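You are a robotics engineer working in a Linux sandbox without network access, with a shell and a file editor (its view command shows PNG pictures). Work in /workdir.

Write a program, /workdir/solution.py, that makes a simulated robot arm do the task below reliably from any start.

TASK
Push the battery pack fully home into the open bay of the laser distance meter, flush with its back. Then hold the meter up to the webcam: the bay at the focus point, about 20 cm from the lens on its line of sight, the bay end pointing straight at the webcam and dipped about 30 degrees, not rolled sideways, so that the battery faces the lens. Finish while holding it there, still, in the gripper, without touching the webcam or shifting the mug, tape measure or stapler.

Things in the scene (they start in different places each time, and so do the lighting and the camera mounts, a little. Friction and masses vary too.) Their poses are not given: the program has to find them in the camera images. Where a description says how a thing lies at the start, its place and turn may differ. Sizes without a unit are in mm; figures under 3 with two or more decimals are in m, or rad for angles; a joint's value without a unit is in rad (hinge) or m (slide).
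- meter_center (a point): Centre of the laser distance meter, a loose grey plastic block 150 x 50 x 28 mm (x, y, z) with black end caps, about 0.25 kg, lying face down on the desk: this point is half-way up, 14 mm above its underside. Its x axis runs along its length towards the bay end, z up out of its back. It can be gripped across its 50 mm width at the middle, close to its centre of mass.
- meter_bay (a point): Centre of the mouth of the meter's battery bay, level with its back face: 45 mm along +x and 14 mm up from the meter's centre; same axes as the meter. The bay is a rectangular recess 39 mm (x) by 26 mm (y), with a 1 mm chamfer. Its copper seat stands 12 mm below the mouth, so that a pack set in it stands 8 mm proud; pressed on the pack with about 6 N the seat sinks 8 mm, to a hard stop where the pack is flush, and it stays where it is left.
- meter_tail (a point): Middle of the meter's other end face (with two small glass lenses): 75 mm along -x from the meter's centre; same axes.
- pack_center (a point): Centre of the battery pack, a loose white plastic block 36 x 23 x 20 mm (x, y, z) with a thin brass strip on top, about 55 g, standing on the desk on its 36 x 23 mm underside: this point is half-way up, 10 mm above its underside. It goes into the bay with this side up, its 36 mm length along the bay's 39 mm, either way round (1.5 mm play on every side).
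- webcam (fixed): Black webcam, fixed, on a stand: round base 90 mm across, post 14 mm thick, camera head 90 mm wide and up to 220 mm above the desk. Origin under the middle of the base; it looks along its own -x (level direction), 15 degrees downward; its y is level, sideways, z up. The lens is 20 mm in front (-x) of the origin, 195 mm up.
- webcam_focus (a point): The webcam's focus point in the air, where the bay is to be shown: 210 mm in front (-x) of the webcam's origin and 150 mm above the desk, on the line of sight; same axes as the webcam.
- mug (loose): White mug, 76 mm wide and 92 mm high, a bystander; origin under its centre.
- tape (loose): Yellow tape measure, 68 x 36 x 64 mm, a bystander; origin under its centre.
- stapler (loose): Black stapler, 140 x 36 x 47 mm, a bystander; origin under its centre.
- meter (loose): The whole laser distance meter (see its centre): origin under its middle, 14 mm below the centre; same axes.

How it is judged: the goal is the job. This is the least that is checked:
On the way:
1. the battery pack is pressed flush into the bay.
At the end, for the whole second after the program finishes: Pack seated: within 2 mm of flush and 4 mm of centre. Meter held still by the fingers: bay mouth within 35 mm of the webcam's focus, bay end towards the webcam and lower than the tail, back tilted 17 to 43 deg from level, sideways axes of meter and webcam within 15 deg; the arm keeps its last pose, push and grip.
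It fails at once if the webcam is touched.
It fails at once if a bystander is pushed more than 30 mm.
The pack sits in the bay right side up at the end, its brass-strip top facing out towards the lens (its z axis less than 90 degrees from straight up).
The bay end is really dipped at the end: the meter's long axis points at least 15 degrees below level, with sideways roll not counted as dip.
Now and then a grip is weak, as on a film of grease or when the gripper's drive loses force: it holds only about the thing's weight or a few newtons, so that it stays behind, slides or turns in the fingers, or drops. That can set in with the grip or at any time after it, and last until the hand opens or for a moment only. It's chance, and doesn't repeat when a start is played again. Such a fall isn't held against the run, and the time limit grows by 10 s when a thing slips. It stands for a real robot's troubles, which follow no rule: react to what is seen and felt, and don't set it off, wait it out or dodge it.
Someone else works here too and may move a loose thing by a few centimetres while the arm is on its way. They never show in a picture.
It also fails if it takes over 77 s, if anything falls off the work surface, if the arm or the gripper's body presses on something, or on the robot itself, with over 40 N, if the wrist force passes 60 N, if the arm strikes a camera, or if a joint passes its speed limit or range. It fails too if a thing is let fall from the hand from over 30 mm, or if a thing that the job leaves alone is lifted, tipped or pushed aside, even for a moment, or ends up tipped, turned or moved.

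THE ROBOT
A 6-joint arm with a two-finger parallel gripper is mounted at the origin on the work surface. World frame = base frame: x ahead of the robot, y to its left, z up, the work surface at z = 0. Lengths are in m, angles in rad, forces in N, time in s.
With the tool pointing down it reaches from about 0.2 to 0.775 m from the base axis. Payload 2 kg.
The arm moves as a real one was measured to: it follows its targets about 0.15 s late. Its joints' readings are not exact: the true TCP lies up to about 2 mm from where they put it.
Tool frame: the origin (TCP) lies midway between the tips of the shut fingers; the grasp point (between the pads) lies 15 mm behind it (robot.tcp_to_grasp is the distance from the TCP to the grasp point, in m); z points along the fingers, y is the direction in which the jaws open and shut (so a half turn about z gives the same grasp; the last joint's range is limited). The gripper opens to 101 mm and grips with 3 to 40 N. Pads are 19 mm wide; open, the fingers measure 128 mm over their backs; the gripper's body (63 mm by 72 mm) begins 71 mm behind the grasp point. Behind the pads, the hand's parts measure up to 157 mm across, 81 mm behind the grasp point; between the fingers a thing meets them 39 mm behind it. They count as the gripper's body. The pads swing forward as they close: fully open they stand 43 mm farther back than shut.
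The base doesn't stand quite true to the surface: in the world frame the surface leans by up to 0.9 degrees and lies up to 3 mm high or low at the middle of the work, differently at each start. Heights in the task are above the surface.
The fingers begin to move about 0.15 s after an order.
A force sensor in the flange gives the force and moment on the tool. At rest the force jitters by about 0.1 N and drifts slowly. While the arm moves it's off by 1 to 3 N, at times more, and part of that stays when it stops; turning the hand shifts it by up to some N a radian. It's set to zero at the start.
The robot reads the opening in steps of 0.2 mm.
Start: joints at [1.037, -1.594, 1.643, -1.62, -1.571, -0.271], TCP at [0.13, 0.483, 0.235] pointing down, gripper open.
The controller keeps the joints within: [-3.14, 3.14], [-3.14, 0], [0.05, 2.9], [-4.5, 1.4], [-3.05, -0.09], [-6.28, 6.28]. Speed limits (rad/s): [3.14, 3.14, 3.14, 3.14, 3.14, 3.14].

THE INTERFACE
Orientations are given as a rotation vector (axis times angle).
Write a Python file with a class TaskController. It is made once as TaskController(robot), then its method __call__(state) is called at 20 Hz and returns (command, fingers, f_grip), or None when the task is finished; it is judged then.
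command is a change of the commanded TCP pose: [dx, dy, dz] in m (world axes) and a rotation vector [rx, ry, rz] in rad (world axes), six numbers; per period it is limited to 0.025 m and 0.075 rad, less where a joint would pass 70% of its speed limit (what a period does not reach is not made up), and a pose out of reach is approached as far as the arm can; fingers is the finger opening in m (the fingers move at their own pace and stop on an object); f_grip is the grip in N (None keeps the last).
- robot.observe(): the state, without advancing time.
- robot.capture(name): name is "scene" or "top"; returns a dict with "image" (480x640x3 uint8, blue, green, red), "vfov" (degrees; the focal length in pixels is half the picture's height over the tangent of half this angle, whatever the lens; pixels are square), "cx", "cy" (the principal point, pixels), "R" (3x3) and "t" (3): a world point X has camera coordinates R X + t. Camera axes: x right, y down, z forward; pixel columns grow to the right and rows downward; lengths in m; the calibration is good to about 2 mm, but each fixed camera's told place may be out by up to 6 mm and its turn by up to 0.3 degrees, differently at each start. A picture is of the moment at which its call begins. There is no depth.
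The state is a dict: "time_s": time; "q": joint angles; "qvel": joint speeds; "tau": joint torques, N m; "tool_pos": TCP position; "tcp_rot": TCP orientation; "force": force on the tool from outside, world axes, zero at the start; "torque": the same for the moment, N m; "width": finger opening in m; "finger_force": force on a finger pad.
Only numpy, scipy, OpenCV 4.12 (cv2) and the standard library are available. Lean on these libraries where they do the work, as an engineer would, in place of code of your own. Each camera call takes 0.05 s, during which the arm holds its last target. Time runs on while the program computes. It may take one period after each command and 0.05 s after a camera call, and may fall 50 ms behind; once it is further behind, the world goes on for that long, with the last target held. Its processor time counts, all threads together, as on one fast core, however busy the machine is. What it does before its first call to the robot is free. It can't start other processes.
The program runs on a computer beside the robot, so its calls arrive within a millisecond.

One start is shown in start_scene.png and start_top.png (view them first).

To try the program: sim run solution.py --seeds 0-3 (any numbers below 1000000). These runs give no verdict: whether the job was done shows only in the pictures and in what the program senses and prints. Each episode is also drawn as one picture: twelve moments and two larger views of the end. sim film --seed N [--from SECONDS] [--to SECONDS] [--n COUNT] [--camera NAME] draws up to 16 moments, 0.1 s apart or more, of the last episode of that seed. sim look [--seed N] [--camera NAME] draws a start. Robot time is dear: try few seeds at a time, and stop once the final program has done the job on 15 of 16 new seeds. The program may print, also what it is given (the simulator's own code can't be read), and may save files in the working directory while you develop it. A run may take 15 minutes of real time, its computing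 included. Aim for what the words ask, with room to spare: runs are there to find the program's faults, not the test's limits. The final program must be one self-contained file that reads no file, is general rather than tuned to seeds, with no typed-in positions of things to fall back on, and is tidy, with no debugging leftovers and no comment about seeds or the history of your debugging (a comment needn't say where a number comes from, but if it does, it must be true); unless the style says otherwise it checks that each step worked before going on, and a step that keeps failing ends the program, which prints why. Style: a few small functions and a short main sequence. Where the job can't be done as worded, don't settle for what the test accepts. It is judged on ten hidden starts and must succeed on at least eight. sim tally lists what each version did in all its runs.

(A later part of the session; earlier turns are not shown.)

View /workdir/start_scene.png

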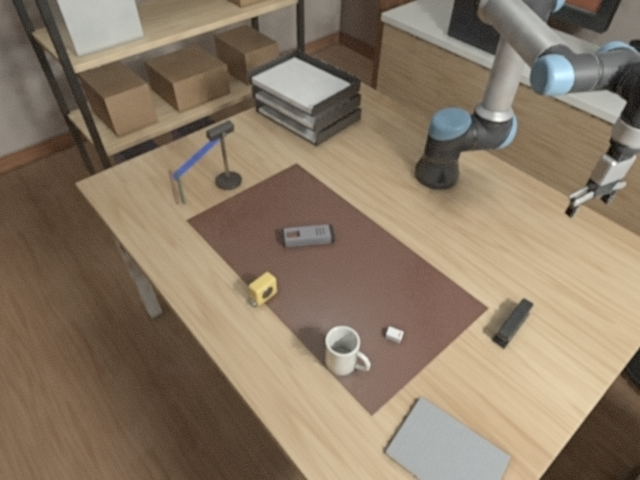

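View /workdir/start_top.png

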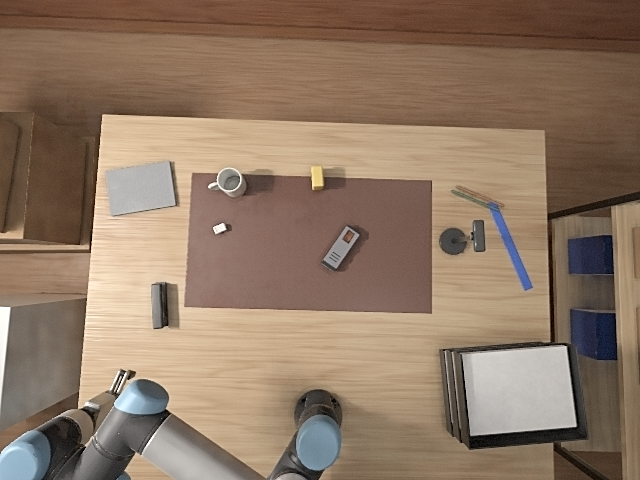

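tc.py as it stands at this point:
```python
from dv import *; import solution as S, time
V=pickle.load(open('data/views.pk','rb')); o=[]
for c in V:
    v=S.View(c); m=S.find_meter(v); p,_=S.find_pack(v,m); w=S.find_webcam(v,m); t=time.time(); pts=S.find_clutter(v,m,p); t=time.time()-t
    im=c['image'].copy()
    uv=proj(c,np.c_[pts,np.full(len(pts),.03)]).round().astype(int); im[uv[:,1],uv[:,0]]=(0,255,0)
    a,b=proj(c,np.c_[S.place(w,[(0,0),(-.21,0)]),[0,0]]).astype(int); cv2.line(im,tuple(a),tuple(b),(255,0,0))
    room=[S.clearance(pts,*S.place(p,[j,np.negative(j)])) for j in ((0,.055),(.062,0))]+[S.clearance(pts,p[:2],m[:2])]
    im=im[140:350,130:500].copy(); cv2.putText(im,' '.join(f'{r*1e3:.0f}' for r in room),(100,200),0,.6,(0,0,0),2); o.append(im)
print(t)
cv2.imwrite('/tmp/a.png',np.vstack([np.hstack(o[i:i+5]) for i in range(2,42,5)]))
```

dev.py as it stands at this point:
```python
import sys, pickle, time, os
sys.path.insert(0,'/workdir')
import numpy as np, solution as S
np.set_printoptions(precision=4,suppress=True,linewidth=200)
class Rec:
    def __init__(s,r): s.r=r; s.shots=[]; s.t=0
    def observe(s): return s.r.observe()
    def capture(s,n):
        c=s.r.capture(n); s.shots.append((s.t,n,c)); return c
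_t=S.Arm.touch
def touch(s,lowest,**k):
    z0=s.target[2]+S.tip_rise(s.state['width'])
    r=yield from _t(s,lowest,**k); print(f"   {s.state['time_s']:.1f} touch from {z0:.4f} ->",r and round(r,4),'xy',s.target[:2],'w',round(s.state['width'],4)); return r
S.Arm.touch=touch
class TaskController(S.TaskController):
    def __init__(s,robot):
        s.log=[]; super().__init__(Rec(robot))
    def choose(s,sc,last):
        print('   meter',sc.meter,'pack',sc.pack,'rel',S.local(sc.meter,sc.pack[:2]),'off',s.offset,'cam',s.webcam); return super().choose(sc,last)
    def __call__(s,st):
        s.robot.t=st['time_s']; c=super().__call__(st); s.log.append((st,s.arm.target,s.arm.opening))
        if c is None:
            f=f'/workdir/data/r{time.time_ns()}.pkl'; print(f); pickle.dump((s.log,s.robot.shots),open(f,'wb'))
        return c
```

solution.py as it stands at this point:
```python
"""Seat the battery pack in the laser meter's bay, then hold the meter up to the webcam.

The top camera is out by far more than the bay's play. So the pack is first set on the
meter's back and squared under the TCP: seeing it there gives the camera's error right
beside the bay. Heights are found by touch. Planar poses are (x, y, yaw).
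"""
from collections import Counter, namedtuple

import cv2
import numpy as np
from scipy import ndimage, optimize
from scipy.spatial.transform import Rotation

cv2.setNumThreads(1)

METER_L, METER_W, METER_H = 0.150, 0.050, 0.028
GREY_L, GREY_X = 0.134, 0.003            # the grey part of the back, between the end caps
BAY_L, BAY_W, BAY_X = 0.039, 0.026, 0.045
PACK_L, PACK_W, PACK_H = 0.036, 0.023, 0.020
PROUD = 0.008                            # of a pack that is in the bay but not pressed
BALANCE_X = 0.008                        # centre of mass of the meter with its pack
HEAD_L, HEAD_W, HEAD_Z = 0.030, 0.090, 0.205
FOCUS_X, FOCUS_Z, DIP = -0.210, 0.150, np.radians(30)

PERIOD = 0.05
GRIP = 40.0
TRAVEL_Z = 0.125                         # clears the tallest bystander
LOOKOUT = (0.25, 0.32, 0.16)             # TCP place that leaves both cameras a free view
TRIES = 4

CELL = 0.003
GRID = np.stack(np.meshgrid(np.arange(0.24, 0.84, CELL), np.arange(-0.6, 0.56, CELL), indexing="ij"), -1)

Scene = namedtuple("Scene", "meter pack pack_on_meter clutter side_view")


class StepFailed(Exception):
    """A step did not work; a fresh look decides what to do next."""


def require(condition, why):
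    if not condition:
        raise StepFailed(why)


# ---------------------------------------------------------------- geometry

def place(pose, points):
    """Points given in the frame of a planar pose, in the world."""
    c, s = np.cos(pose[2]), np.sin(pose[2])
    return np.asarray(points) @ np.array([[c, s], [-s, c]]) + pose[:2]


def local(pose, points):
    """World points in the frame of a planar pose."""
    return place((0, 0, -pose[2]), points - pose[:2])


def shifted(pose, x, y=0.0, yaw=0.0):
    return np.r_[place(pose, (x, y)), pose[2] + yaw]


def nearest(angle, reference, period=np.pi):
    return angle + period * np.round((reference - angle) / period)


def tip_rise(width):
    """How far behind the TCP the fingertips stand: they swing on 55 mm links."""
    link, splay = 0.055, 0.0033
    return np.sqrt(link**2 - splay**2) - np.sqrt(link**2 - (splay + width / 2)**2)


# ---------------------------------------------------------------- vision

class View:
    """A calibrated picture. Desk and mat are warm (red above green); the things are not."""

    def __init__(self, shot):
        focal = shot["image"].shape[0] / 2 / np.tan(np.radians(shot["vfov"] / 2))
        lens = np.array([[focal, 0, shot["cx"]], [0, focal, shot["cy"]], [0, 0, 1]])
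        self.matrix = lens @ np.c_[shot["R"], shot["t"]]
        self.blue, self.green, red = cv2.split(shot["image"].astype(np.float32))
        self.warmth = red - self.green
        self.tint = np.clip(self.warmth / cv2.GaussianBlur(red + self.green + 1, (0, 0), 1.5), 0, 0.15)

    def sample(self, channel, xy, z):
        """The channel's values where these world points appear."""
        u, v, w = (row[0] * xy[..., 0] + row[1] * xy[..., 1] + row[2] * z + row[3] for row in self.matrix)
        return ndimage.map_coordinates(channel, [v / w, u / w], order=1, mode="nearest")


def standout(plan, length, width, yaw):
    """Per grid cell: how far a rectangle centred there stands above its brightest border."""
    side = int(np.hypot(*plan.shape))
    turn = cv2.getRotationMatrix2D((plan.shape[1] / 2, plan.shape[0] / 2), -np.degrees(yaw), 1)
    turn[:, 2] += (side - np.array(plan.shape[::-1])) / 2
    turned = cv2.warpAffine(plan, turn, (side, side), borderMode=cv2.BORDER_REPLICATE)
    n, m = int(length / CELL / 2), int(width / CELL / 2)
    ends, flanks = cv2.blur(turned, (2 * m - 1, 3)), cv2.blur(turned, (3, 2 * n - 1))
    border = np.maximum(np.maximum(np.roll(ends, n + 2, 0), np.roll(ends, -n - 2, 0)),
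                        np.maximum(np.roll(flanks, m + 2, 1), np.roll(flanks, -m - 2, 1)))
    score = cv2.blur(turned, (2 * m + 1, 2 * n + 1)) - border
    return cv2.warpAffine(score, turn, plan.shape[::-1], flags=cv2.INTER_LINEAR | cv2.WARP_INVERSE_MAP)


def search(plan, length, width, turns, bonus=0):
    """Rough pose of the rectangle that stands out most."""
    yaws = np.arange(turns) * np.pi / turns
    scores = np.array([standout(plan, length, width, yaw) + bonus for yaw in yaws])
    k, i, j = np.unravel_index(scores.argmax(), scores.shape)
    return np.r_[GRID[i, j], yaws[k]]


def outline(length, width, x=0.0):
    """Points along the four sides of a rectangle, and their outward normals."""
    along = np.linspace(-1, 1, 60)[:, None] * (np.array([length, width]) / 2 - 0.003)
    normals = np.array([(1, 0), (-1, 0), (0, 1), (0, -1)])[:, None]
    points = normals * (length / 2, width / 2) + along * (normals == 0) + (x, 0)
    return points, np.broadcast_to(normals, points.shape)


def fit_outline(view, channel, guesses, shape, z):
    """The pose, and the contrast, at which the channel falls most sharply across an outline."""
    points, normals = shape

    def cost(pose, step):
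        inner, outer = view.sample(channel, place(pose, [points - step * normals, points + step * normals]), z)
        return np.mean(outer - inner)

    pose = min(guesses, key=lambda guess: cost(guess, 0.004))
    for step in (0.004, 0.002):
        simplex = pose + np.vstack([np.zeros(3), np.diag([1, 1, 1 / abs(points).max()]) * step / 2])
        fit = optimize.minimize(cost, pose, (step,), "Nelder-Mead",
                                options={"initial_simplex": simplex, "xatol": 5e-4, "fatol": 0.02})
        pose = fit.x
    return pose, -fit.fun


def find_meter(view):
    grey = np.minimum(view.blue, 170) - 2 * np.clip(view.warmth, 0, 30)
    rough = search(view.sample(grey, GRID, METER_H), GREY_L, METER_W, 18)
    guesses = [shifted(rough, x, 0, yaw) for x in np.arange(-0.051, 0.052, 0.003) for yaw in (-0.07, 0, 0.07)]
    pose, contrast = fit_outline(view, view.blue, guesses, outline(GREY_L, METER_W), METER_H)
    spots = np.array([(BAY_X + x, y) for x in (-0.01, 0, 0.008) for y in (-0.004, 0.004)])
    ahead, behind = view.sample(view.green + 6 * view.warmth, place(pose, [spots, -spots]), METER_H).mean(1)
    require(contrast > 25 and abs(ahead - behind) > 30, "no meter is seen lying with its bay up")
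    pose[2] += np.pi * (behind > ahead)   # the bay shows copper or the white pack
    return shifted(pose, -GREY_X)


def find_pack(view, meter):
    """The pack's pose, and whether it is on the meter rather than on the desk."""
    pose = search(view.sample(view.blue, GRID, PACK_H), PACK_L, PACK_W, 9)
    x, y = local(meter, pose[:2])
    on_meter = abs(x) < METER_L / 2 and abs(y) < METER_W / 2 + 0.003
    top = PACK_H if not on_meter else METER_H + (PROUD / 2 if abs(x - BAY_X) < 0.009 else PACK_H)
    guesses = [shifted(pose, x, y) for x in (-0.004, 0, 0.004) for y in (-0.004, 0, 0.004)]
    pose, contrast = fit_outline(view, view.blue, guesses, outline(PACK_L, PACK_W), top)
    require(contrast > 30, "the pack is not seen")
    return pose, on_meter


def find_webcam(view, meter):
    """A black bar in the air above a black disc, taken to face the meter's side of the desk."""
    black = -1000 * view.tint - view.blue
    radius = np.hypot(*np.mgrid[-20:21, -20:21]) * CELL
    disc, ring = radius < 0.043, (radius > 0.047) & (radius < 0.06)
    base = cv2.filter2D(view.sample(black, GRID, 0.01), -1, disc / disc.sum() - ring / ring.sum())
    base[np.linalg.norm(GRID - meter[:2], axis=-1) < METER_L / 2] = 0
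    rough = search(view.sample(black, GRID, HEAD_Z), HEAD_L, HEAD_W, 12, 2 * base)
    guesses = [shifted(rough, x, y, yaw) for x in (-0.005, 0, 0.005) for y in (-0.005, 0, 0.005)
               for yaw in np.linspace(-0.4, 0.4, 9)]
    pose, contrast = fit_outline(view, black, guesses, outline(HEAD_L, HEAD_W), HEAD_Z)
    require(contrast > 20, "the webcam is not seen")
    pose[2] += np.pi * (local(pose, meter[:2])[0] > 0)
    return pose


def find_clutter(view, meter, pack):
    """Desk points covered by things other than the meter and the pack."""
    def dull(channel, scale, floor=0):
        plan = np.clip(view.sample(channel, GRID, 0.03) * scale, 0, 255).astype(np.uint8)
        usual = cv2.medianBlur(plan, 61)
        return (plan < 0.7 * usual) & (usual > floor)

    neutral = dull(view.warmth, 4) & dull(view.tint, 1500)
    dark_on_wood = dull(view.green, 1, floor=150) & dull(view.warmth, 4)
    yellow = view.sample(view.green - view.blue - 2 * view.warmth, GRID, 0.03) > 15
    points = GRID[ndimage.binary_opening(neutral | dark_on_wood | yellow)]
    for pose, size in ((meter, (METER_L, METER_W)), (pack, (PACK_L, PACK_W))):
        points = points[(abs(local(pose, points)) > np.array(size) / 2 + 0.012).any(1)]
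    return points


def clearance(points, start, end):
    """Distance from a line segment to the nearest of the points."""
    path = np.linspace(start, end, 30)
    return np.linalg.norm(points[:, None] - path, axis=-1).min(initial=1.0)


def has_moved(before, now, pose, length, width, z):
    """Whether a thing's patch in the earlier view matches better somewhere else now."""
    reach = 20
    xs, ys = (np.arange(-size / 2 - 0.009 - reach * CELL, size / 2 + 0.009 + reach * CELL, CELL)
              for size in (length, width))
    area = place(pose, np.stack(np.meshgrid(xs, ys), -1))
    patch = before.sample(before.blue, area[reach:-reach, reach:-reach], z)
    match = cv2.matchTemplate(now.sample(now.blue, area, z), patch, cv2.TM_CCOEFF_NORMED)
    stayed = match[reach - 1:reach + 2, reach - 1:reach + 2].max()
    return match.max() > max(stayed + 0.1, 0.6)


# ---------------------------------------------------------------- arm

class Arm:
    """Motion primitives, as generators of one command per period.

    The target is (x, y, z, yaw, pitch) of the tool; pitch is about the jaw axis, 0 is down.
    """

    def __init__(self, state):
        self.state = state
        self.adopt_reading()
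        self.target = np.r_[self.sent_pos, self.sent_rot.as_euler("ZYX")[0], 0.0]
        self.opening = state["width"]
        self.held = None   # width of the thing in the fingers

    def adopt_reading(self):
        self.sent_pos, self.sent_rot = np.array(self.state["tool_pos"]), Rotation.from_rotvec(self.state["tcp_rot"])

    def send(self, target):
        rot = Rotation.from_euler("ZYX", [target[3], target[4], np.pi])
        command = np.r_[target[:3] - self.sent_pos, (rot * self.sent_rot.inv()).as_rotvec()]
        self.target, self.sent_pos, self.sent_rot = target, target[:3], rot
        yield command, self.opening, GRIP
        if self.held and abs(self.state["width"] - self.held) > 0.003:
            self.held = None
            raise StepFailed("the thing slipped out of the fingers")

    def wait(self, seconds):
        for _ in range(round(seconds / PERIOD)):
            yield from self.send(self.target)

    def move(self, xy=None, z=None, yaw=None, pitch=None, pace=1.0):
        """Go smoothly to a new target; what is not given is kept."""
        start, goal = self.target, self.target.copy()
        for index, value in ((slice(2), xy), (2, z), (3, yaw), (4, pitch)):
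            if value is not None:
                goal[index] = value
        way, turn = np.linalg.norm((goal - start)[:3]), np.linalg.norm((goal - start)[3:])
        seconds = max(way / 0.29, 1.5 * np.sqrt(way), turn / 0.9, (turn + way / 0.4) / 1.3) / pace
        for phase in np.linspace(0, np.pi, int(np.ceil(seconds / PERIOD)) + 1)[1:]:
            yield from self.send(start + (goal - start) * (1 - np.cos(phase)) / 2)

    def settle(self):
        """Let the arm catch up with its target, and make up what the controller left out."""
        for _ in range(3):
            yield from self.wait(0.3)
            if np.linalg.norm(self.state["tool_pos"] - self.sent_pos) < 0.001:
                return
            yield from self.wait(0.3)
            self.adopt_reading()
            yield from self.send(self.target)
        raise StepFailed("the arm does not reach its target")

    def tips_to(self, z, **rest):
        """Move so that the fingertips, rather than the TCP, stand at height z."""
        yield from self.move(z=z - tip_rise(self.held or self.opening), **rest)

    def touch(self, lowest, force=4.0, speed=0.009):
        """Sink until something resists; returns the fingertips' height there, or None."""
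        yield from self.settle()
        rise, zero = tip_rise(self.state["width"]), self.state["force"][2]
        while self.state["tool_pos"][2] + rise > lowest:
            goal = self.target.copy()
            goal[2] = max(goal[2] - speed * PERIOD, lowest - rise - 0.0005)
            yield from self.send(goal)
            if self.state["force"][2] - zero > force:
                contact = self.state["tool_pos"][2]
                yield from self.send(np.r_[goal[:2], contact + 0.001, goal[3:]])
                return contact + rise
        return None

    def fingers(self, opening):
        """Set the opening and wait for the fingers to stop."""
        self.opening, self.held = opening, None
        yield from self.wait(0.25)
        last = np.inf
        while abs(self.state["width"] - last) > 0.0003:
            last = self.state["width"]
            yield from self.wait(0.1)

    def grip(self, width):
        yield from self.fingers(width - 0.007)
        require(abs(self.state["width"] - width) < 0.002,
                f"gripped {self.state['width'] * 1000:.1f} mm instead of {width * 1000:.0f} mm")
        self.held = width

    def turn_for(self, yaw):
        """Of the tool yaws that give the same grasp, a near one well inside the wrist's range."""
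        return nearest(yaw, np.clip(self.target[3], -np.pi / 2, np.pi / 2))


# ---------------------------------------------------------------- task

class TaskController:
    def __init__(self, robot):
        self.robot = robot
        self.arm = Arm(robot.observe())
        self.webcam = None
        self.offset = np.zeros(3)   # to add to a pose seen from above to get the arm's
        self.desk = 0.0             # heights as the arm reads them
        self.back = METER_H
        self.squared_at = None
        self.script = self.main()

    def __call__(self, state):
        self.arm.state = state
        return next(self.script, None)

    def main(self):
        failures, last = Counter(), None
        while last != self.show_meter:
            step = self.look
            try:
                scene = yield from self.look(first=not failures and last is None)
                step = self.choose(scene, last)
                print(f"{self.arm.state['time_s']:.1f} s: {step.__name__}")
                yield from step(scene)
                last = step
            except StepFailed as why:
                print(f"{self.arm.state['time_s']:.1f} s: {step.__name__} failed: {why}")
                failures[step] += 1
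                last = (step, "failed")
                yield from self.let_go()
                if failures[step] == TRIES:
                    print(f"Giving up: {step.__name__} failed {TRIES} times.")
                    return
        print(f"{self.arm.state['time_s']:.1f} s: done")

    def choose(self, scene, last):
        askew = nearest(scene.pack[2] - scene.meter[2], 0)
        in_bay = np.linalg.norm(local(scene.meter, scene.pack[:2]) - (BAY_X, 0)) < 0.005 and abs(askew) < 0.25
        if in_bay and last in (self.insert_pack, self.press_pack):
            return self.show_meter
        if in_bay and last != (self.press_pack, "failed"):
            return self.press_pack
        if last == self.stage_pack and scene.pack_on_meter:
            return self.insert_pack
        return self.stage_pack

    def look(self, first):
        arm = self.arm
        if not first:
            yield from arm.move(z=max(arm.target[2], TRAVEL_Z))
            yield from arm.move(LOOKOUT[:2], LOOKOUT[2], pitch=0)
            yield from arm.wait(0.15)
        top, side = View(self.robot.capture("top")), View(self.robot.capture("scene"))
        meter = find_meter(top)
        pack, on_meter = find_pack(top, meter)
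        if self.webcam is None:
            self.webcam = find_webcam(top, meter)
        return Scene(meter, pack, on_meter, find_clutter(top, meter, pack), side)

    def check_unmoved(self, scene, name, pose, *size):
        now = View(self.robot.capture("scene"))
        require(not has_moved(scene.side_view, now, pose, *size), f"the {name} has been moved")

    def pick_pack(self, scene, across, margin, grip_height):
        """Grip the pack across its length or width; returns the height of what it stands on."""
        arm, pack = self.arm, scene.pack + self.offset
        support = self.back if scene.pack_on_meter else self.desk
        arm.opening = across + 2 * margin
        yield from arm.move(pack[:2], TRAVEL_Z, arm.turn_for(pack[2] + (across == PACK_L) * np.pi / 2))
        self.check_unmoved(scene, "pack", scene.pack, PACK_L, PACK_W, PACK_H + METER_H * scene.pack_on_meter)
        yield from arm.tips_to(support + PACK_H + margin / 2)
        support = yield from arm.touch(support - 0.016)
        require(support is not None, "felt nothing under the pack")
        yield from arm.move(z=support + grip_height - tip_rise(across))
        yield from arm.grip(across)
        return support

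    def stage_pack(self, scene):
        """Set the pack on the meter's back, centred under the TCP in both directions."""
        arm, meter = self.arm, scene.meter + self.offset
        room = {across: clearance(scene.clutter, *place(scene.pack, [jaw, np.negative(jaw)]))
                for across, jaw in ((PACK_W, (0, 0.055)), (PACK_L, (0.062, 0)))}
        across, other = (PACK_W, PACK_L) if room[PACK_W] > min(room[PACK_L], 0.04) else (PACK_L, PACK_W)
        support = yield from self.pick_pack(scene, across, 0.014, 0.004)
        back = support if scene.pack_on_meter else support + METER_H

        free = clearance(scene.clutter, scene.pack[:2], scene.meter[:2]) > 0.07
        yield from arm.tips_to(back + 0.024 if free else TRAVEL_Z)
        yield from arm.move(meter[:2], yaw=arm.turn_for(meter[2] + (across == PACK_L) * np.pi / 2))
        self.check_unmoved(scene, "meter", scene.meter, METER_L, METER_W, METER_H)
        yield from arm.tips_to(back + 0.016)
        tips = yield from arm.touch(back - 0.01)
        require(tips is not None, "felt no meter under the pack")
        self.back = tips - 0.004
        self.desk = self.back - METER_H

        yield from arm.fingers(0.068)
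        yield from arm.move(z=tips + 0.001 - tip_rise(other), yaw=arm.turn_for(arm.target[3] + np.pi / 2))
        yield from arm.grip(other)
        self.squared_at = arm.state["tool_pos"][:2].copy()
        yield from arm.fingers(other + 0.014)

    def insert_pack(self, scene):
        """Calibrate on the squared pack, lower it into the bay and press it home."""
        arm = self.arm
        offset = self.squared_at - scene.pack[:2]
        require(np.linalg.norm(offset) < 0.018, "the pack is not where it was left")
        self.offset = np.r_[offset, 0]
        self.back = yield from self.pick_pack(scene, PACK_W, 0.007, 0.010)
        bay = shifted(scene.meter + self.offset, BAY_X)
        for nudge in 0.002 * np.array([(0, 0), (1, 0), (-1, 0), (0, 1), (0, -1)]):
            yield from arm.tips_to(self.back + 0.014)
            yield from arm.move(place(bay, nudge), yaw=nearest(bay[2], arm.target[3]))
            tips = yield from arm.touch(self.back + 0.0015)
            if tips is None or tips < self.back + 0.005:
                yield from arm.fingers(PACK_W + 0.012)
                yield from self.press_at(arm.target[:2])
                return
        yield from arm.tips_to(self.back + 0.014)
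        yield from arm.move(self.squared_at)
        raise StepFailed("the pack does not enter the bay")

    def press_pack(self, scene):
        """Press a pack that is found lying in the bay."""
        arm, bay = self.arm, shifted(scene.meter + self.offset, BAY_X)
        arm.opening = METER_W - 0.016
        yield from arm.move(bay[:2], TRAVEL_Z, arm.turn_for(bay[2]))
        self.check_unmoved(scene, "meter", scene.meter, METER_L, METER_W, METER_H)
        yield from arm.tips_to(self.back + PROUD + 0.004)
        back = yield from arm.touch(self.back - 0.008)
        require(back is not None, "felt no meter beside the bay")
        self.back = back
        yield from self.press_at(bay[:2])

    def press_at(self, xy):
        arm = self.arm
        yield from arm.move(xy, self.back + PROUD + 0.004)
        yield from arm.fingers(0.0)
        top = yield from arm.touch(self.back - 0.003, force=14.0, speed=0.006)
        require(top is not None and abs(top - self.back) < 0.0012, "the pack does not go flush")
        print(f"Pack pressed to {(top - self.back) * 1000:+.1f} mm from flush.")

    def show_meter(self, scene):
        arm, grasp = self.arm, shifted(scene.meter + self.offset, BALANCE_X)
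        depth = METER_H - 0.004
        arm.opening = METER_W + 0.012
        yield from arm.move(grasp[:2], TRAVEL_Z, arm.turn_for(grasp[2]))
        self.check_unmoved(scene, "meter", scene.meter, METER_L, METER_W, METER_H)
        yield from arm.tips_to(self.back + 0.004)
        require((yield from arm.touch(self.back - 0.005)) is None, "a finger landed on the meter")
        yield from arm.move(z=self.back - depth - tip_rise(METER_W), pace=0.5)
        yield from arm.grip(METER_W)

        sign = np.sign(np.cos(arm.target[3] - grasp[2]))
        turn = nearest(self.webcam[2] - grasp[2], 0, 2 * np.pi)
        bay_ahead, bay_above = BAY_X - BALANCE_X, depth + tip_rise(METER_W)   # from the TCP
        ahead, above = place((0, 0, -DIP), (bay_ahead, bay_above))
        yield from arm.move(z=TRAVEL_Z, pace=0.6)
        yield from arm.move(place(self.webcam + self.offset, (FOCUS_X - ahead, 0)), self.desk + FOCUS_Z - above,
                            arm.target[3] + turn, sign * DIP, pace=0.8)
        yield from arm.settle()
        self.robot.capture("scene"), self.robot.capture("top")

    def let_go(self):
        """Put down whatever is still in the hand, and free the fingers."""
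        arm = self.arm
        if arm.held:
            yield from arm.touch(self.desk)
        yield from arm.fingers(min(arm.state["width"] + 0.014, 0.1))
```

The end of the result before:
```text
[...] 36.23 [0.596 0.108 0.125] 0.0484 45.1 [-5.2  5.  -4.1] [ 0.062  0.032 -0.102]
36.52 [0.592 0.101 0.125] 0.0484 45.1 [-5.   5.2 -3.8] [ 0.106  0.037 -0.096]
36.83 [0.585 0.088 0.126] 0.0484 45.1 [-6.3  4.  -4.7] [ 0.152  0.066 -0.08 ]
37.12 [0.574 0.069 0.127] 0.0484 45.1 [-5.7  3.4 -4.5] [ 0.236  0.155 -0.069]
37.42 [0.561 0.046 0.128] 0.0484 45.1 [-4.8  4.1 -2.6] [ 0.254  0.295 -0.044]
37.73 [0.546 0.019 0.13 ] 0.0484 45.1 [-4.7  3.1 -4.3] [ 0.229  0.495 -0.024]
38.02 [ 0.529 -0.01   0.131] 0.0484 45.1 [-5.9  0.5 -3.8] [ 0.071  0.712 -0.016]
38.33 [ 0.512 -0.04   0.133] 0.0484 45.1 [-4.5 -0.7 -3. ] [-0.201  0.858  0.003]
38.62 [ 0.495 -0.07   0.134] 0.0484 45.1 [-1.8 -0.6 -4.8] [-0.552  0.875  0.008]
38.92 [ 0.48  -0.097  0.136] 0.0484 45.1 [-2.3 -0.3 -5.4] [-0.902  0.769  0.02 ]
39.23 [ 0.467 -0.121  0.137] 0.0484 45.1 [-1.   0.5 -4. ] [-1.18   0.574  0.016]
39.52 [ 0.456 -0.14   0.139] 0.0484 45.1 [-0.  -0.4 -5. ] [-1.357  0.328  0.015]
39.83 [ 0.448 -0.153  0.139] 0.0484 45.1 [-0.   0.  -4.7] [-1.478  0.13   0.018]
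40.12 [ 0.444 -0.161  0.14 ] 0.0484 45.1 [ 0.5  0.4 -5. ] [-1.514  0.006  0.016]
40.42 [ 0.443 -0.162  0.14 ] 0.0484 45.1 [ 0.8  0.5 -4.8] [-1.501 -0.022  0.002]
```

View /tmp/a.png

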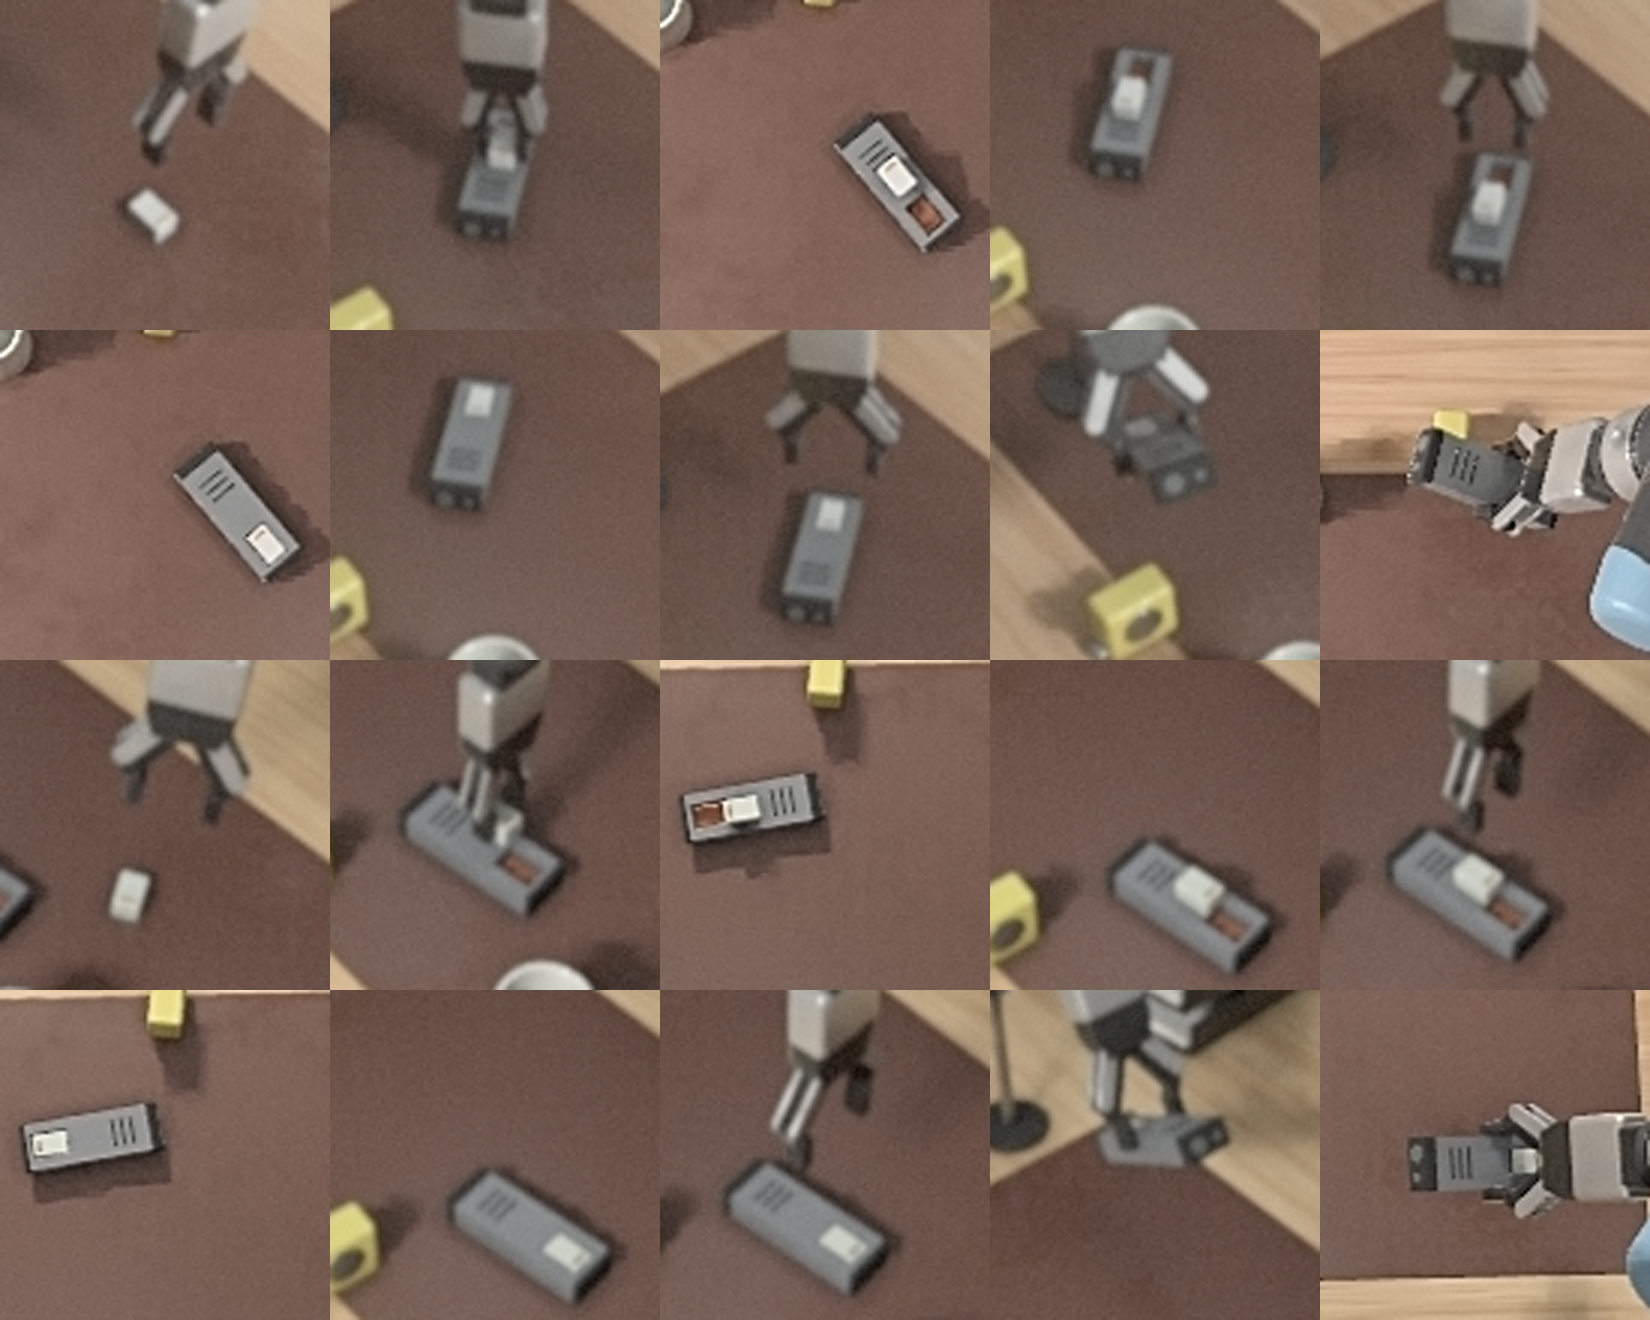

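```bash
cd /workdir; python3 - <<'E'
s=open('solution.py').read()
def rep(a,b):
    global s
    assert s.count(a)==1,a
    s=s.replace(a,b)
rep("view.sample(view.green - view.blue - 2 * view.warmth, GRID, 0.03) > 15","view.sample(view.green - 1.55 * view.blue, GRID, 0.03) > 10")
rep('''# ---------------------------------------------------------------- arm
''','''def side_offset(view, bay):
    """What to add to the arm's (x, y) to get the side camera's, from the pack flush in the bay."""
    steps = np.arange(-0.021, 0.022, 0.003)
    guesses = [shifted(bay, x, y) for x in steps for y in steps]
    return fit_outline(view, view.blue, guesses, outline(PACK_L, PACK_W), METER_H)[0][:2] - bay[:2]


def desk_shows_through(view, points):
    """Whether the warm desk is seen at any of these points, which the grey meter should hide."""
    warmth = cv2.GaussianBlur(view.warmth, (0, 0), 0.7)
    usual = np.median(view.sample(warmth, GRID[::8, ::8], 0))
    return view.sample(warmth, points[:, :2], points[:, 2]).max() > 0.6 * usual


# ---------------------------------------------------------------- arm
''')
rep('''        if self.held and abs(self.state["width"] - self.held) > 0.003:
            self.held = None''','''        if self.held and self.state["width"] < self.held - 0.004:
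            self.held = None''')
rep('''        require(abs(self.state["width"] - width) < 0.002,
                f"gripped {self.state['width'] * 1000:.1f} mm instead of {width * 1000:.0f} mm")
        self.held = width
''','''        require(-0.003 < self.state["width"] - width < 0.0015,   # the pads give a little
                f"gripped {self.state['width'] * 1000:.1f} mm instead of {width * 1000:.0f} mm")
        self.check_grip()
        self.held = width

    def check_grip(self):
        require(self.state["finger_force"] > GRIP / 3, "the grip is weak")
''')
rep("back + 0.024 if free","back + 0.016 if free")
a=s.index("        sign = np.sign("); 
s=s[:a]+'''        yaw, sign = arm.target[3], np.sign(np.cos(arm.target[3] - grasp[2]))
        bay_from_tcp = place((0, 0, -DIP), (BAY_X - BALANCE_X, depth + tip_rise(METER_W)))
        yield from arm.move(z=TRAVEL_Z, pace=0.6)
        yield from arm.move(place(self.webcam + self.offset, (FOCUS_X - bay_from_tcp[0], 0)),
                            self.desk + FOCUS_Z - bay_from_tcp[1],
                            yaw + nearest(self.webcam[2] - grasp[2], 0, 2 * np.pi), sign * DIP, pace=0.8)
        yield from arm.settle()
        if not self.shown_well(scene):
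            yield from arm.move(grasp[:2], TRAVEL_Z, yaw, 0, pace=0.8)
            yield from arm.tips_to(self.desk + 0.045)
            yield from arm.touch(self.desk + 0.001, force=14.0, speed=0.011)
            raise StepFailed("the meter has shifted in the fingers, or the grip is weak")

    def shown_well(self, scene):
        """Whether the grip is firm and both cameras see the meter fill the place meant for it."""
        inner = np.array([METER_L, METER_W, METER_H]) / 2 - 0.006
        corners = inner * list(product((-1, 1), repeat=3)) - (BAY_X, 0, METER_H / 2)
        corners = Rotation.from_euler("ZY", [self.webcam[2], DIP]).apply(corners)
        corners += np.r_[place(self.webcam, (FOCUS_X, 0)), FOCUS_Z]
        offsets = {"top": (0, 0), "scene": side_offset(scene.side_view, shifted(scene.meter, BAY_X))}
        return self.arm.grips_firmly() and not any(
            desk_shows_through(View(self.robot.capture(name)), corners + np.r_[offset, 0])
            for name, offset in offsets.items())
'''
rep('''        self.check_grip()
        self.held = width

    def check_grip(self):
        require(self.state["finger_force"] > GRIP / 3, "the grip is weak")
''','''        require(self.grips_firmly(), "the grip is weak")
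        self.held = width

    def grips_firmly(self):
        return self.state["finger_force"] > GRIP / 3
''')
rep("add to the arm's (x, y) to get","add to the top camera's (x, y) to get")
rep("from collections import Counter, namedtuple\n","from collections import Counter, namedtuple\nfrom itertools import product\n")
rep("yield from self.let_go()","yield from self.arm.fingers(self.arm.state[\"width\"] + 0.014)")
open('solution.py','w').write(s)
d=open('dev.py').read()
d=d.replace("class TaskController","""_d=S.desk_shows_through
def dst(view,points):
    w=S.cv2.GaussianBlur(view.warmth,(0,0),.7); u=np.median(view.sample(w,S.GRID[::8,::8],0))
    print('   through',round(float(u),1),(view.sample(w,points[:,:2],points[:,2])/u).round(2)); return _d(view,points)
S.desk_shows_through=dst
class TaskController""")
open('dev.py','w').write(d)
E
python3 tc.py; time sim run dev.py --seeds 2-5
```

```text
0.08269929885864258
seed 2: ran (59.07 s, 0.57 s of it while the program computed)
  peaks (forces smoothed over 0.04 s; joint_speed as a share of its limit): {'wrist_N': 19.1, 'joint_speed': 0.51}; upsets: ['pack was moved 19 mm at 1.3 s']
  printed:
       meter [0.5172 0.0264 0.1494] pack [0.4575 0.433  0.7956] rel [0.0015 0.411 ] off [0. 0. 0.] cam [ 0.6174 -0.3427  4.5453]
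    0.0 s: stage_pack
    1.8 s: stage_pack failed: the pack has been moved
       meter [0.5172 0.0265 0.1456] pack [0.4742 0.4245 0.8059] rel [0.0152 0.4   ] off [0. 0. 0.] cam [ 0.6174 -0.3427  4.5453]
    3.3 s: stage_pack
       8.2 touch from 0.0270 -> 0.0028 xy [0.4742 0.4245] w 0.064
       13.0 touch from 0.0466 -> 0.0309 xy [0.5172 0.0265] w 0.0348
       meter [0.5172 0.0265 0.1456] pack [0.5237 0.0282 0.1655] rel [0.0067 0.0007] off [0. 0. 0.] cam [ 0.6174 -0.3427  4.5453]
    18.4 s: insert_pack
       23.6 touch from 0.0504 -> 0.0267 xy [0.5175 0.0264] w 0.037
       26.5 touch from 0.0405 -> None xy [0.5555 0.0313] w 0.0211
       30.4 touch from 0.0387 -> 0.0266 xy [0.5555 0.0313] w 0.0
    Pack pressed to -0.1 mm from flush.
       meter [0.5174 0.0264 0.1466] pack [0.563  0.0334 0.0491] rel [0.0461 0.0002] off [-0.0062 -0.0018  0.    ] cam [ 0.6174 -0.3427  4.5453]
    32.5 s: show_meter
       36.1 touch from 0.0307 -> None xy [0.5191 0.0258] w 0.0619
    37.1 s: show_meter failed: the grip is weak
       meter [0.5175 0.026  0.1348] pack [0.563  0.0315 0.0588] rel [ 0.0459 -0.0007] off [-0.0062 -0.0018  0.    ] cam [ 0.6174 -0.3427  4.5453]
    39.7 s: press_pack
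       43.7 touch from 0.0387 -> 0.027 xy [0.5559 0.0302] w 0.034
       47.2 touch from 0.0390 -> 0.0265 xy [0.5559 0.0302] w 0.0
    Pack pressed to -0.4 mm from flush.
       meter [0.5176 0.026  0.131 ] pack [0.563  0.0313 0.0635] rel [ 0.0457 -0.0006] off [-0.0062 -0.0018  0.    ] cam [ 0.6174 -0.3427  4.5453]
    49.3 s: show_meter
       52.9 touch from 0.0309 -> None xy [0.5194 0.0252] w 0.0619
       through 27.3 [0.25 0.11 0.15 0.18 0.24 0.28 0.2  0.26]
       through 24.4 [0.09 0.08 0.23 0.09 0.21 0.27 0.4  0.14]
    57.7 s: done
    /workdir/data/r1799217969426713801.pkl
seed 3: ran (40.54 s, 0.39 s of it while the program computed)
  peaks (forces smoothed over 0.04 s; joint_speed as a share of its limit): {'wrist_N': 15.97, 'joint_speed': 0.56}; upsets: ['pack was moved 25 mm at 1.1 s']
  printed:
       meter [0.533  0.0688 4.5218] pack [0.4321 0.2127 0.4609] rel [-0.1222 -0.1263] off [0. 0. 0.] cam [ 0.523  -0.3652  4.7438]
    0.0 s: stage_pack
    1.8 s: stage_pack failed: the pack has been moved
       meter [0.533  0.0688 4.5214] pack [0.4193 0.234  0.4599] rel [-0.1407 -0.1429] off [0. 0. 0.] cam [ 0.523  -0.3652  4.7438]
    3.2 s: stage_pack
       8.5 touch from 0.0270 -> -0.0041 xy [0.4193 0.234 ] w 0.0511
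       12.4 touch from 0.0397 -> 0.0288 xy [0.533  0.0688] w 0.0219
       meter [0.5329 0.0688 4.5215] pack [0.5332 0.0652 1.3585] rel [0.0035 0.0009] off [0. 0. 0.] cam [ 0.523  -0.3652  4.7438]
    17.8 s: insert_pack
       23.6 touch from 0.0483 -> 0.0249 xy [0.5333 0.0687] w 0.037
       26.6 touch from 0.0386 -> None xy [0.5245 0.0281] w 0.0211
       30.5 touch from 0.0369 -> 0.0243 xy [0.5245 0.0281] w 0.0
    Pack pressed to -0.6 mm from flush.
       meter [0.5331 0.0688 4.5224] pack [0.5246 0.0249 1.4165] rel [ 0.0447 -0.0001] off [0.0001 0.0036 0.    ] cam [ 0.523  -0.3652  4.7438]
    32.5 s: show_meter
       36.0 touch from 0.0289 -> None xy [0.5317 0.0645] w 0.0619
       through 26.9 [0.21 0.15 0.09 0.13 0.17 0.21 0.19 0.2 ]
       through 26.0 [ 0.04  0.12  0.08 -0.01  0.05  0.17  0.43  0.31]
    39.1 s: done
    /workdir/data/r1799217895907977149.pkl
seed 4: ran (37.36 s, 0.36 s of it while the program computed)
  peaks (forces smoothed over 0.04 s; joint_speed as a share of its limit): {'wrist_N': 15.11, 'joint_speed': 0.52}
  printed:
       meter [0.5157 0.1291 4.2398] pack [0.5552 0.4152 0.2236] rel [-0.2728 -0.0951] off [0. 0. 0.] cam [ 0.6298 -0.3196  4.6879]
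    0.0 s: stage_pack
       5.9 touch from 0.0270 -> 0.0013 xy [0.5552 0.4152] w 0.0511
       9.9 touch from 0.0451 -> 0.0347 xy [0.5157 0.1291] w 0.0215
       meter [0.5157 0.1291 4.2402] pack [0.5118 0.1297 1.0921] rel [ 0.0012 -0.0037] off [0. 0. 0.] cam [ 0.6298 -0.3196  4.6879]
    15.1 s: insert_pack
       20.8 touch from 0.0542 -> 0.0305 xy [0.516  0.1291] w 0.0372
       23.7 touch from 0.0442 -> None xy [0.4993 0.0884] w 0.0211
       27.5 touch from 0.0425 -> 0.0307 xy [0.4993 0.0884] w 0.0
    Pack pressed to +0.2 mm from flush.
       meter [0.5158 0.1291 4.2405] pack [0.4957 0.0889 1.0706] rel [0.0449 0.0004] off [ 0.0041 -0.0006  0.    ] cam [ 0.6298 -0.3196  4.6879]
    29.3 s: show_meter
       32.7 touch from 0.0345 -> None xy [0.5163 0.1213] w 0.0619
       through 28.9 [0.19 0.1  0.15 0.2  0.19 0.3  0.15 0.18]
       through 24.5 [0.19 0.18 0.18 0.09 0.23 0.3  0.45 0.23]
    36.0 s: done
    /workdir/data/r1799217903505239294.pkl
seed 5: ran (71.25 s, 0.6 s of it while the program computed)
  peaks (forces smoothed over 0.04 s; joint_speed as a share of its limit): {'wrist_N': 12.86, 'joint_speed': 0.58}
  printed:
       meter [ 0.544  -0.0112  3.1573] pack [0.5069 0.1914 2.3705] rel [ 0.034  -0.2032] off [0. 0. 0.] cam [ 0.5755 -0.3914  4.5783]
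    0.0 s: stage_pack
       6.0 touch from 0.0270 -> 0.0008 xy [0.5069 0.1914] w 0.0511
       11.8 touch from 0.0446 -> 0.0305 xy [ 0.544  -0.0112] w 0.0215
       meter [ 0.544  -0.0111  3.1563] pack [ 0.5425 -0.01   -0.0116] rel [ 0.0015 -0.0011] off [0. 0. 0.] cam [ 0.5755 -0.3914  4.5783]
    17.4 s: insert_pack
       23.3 touch from 0.0500 -> 0.0262 xy [ 0.5443 -0.0113] w 0.037
       25.1 touch from 0.0401 -> 0.0383 xy [ 0.5008 -0.0131] w 0.02
       26.0 touch from 0.0398 -> 0.0375 xy [ 0.4988 -0.0131] w 0.02
       26.8 touch from 0.0398 -> 0.0387 xy [ 0.5028 -0.0131] w 0.02
       27.6 touch from 0.0398 -> 0.0379 xy [ 0.5009 -0.0151] w 0.02
       28.5 touch from 0.0398 -> 0.0379 xy [ 0.5008 -0.0111] w 0.02
    28.9 s: insert_pack failed: the pack does not enter the bay
       meter [ 0.58   -0.0118  3.1263] pack [ 0.5409 -0.0104 -0.0197] rel [ 0.0392 -0.0008] off [ 0.0018 -0.0013  0.    ] cam [ 0.5755 -0.3914  4.5783]
    31.5 s: stage_pack
       39.0 touch from 0.0532 -> None xy [ 0.5427 -0.0117] w 0.0511
    39.0 s: stage_pack failed: felt nothing under the pack
       meter [ 0.58   -0.0106  3.1218] pack [ 0.5409 -0.0104 -0.0172] rel [0.0391 0.0005] off [ 0.0018 -0.0013  0.    ] cam [ 0.5755 -0.3914  4.5783]
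    41.7 s: stage_pack
       49.2 touch from 0.0532 -> None xy [ 0.5427 -0.0117] w 0.0511
    49.2 s: stage_pack failed: felt nothing under the pack
       meter [ 0.5801 -0.0106  3.1216] pack [ 0.5409 -0.0104 -0.0174] rel [0.0391 0.0005] off [ 0.0018 -0.0013  0.    ] cam [ 0.5755 -0.3914  4.5783]
    51.9 s: stage_pack
       59.3 touch from 0.0532 -> None xy [ 0.5427 -0.0117] w 0.0511
    59.3 s: stage_pack failed: felt nothing under the pack
       meter [ 0.5801 -0.0106  3.1209] pack [ 0.5409 -0.0104 -0.0169] rel [0.0391 0.0006] off [ 0.0018 -0.0013  0.    ] cam [ 0.5755 -0.3914  4.5783]
    62.0 s: stage_pack
       69.5 touch from 0.0532 -> None xy [ 0.5428 -0.0117] w 0.0511
    69.5 s: stage_pack failed: felt nothing under the pack
    Giving up: stage_pack failed 4 times.
    /workdir/data/r1799217989914859350.pkl
seed 2 drawn, picture: /workdir/pics/film_13_2.png
seed 3 drawn, picture: /workdir/pics/film_13_3.png
seed 4 drawn, picture: /workdir/pics/film_13_4.png
seed 5 drawn, picture: /workdir/pics/film_13_5.png
4 run

real	3m47.818s
user	0m0.087s
sys	0m0.017s
```

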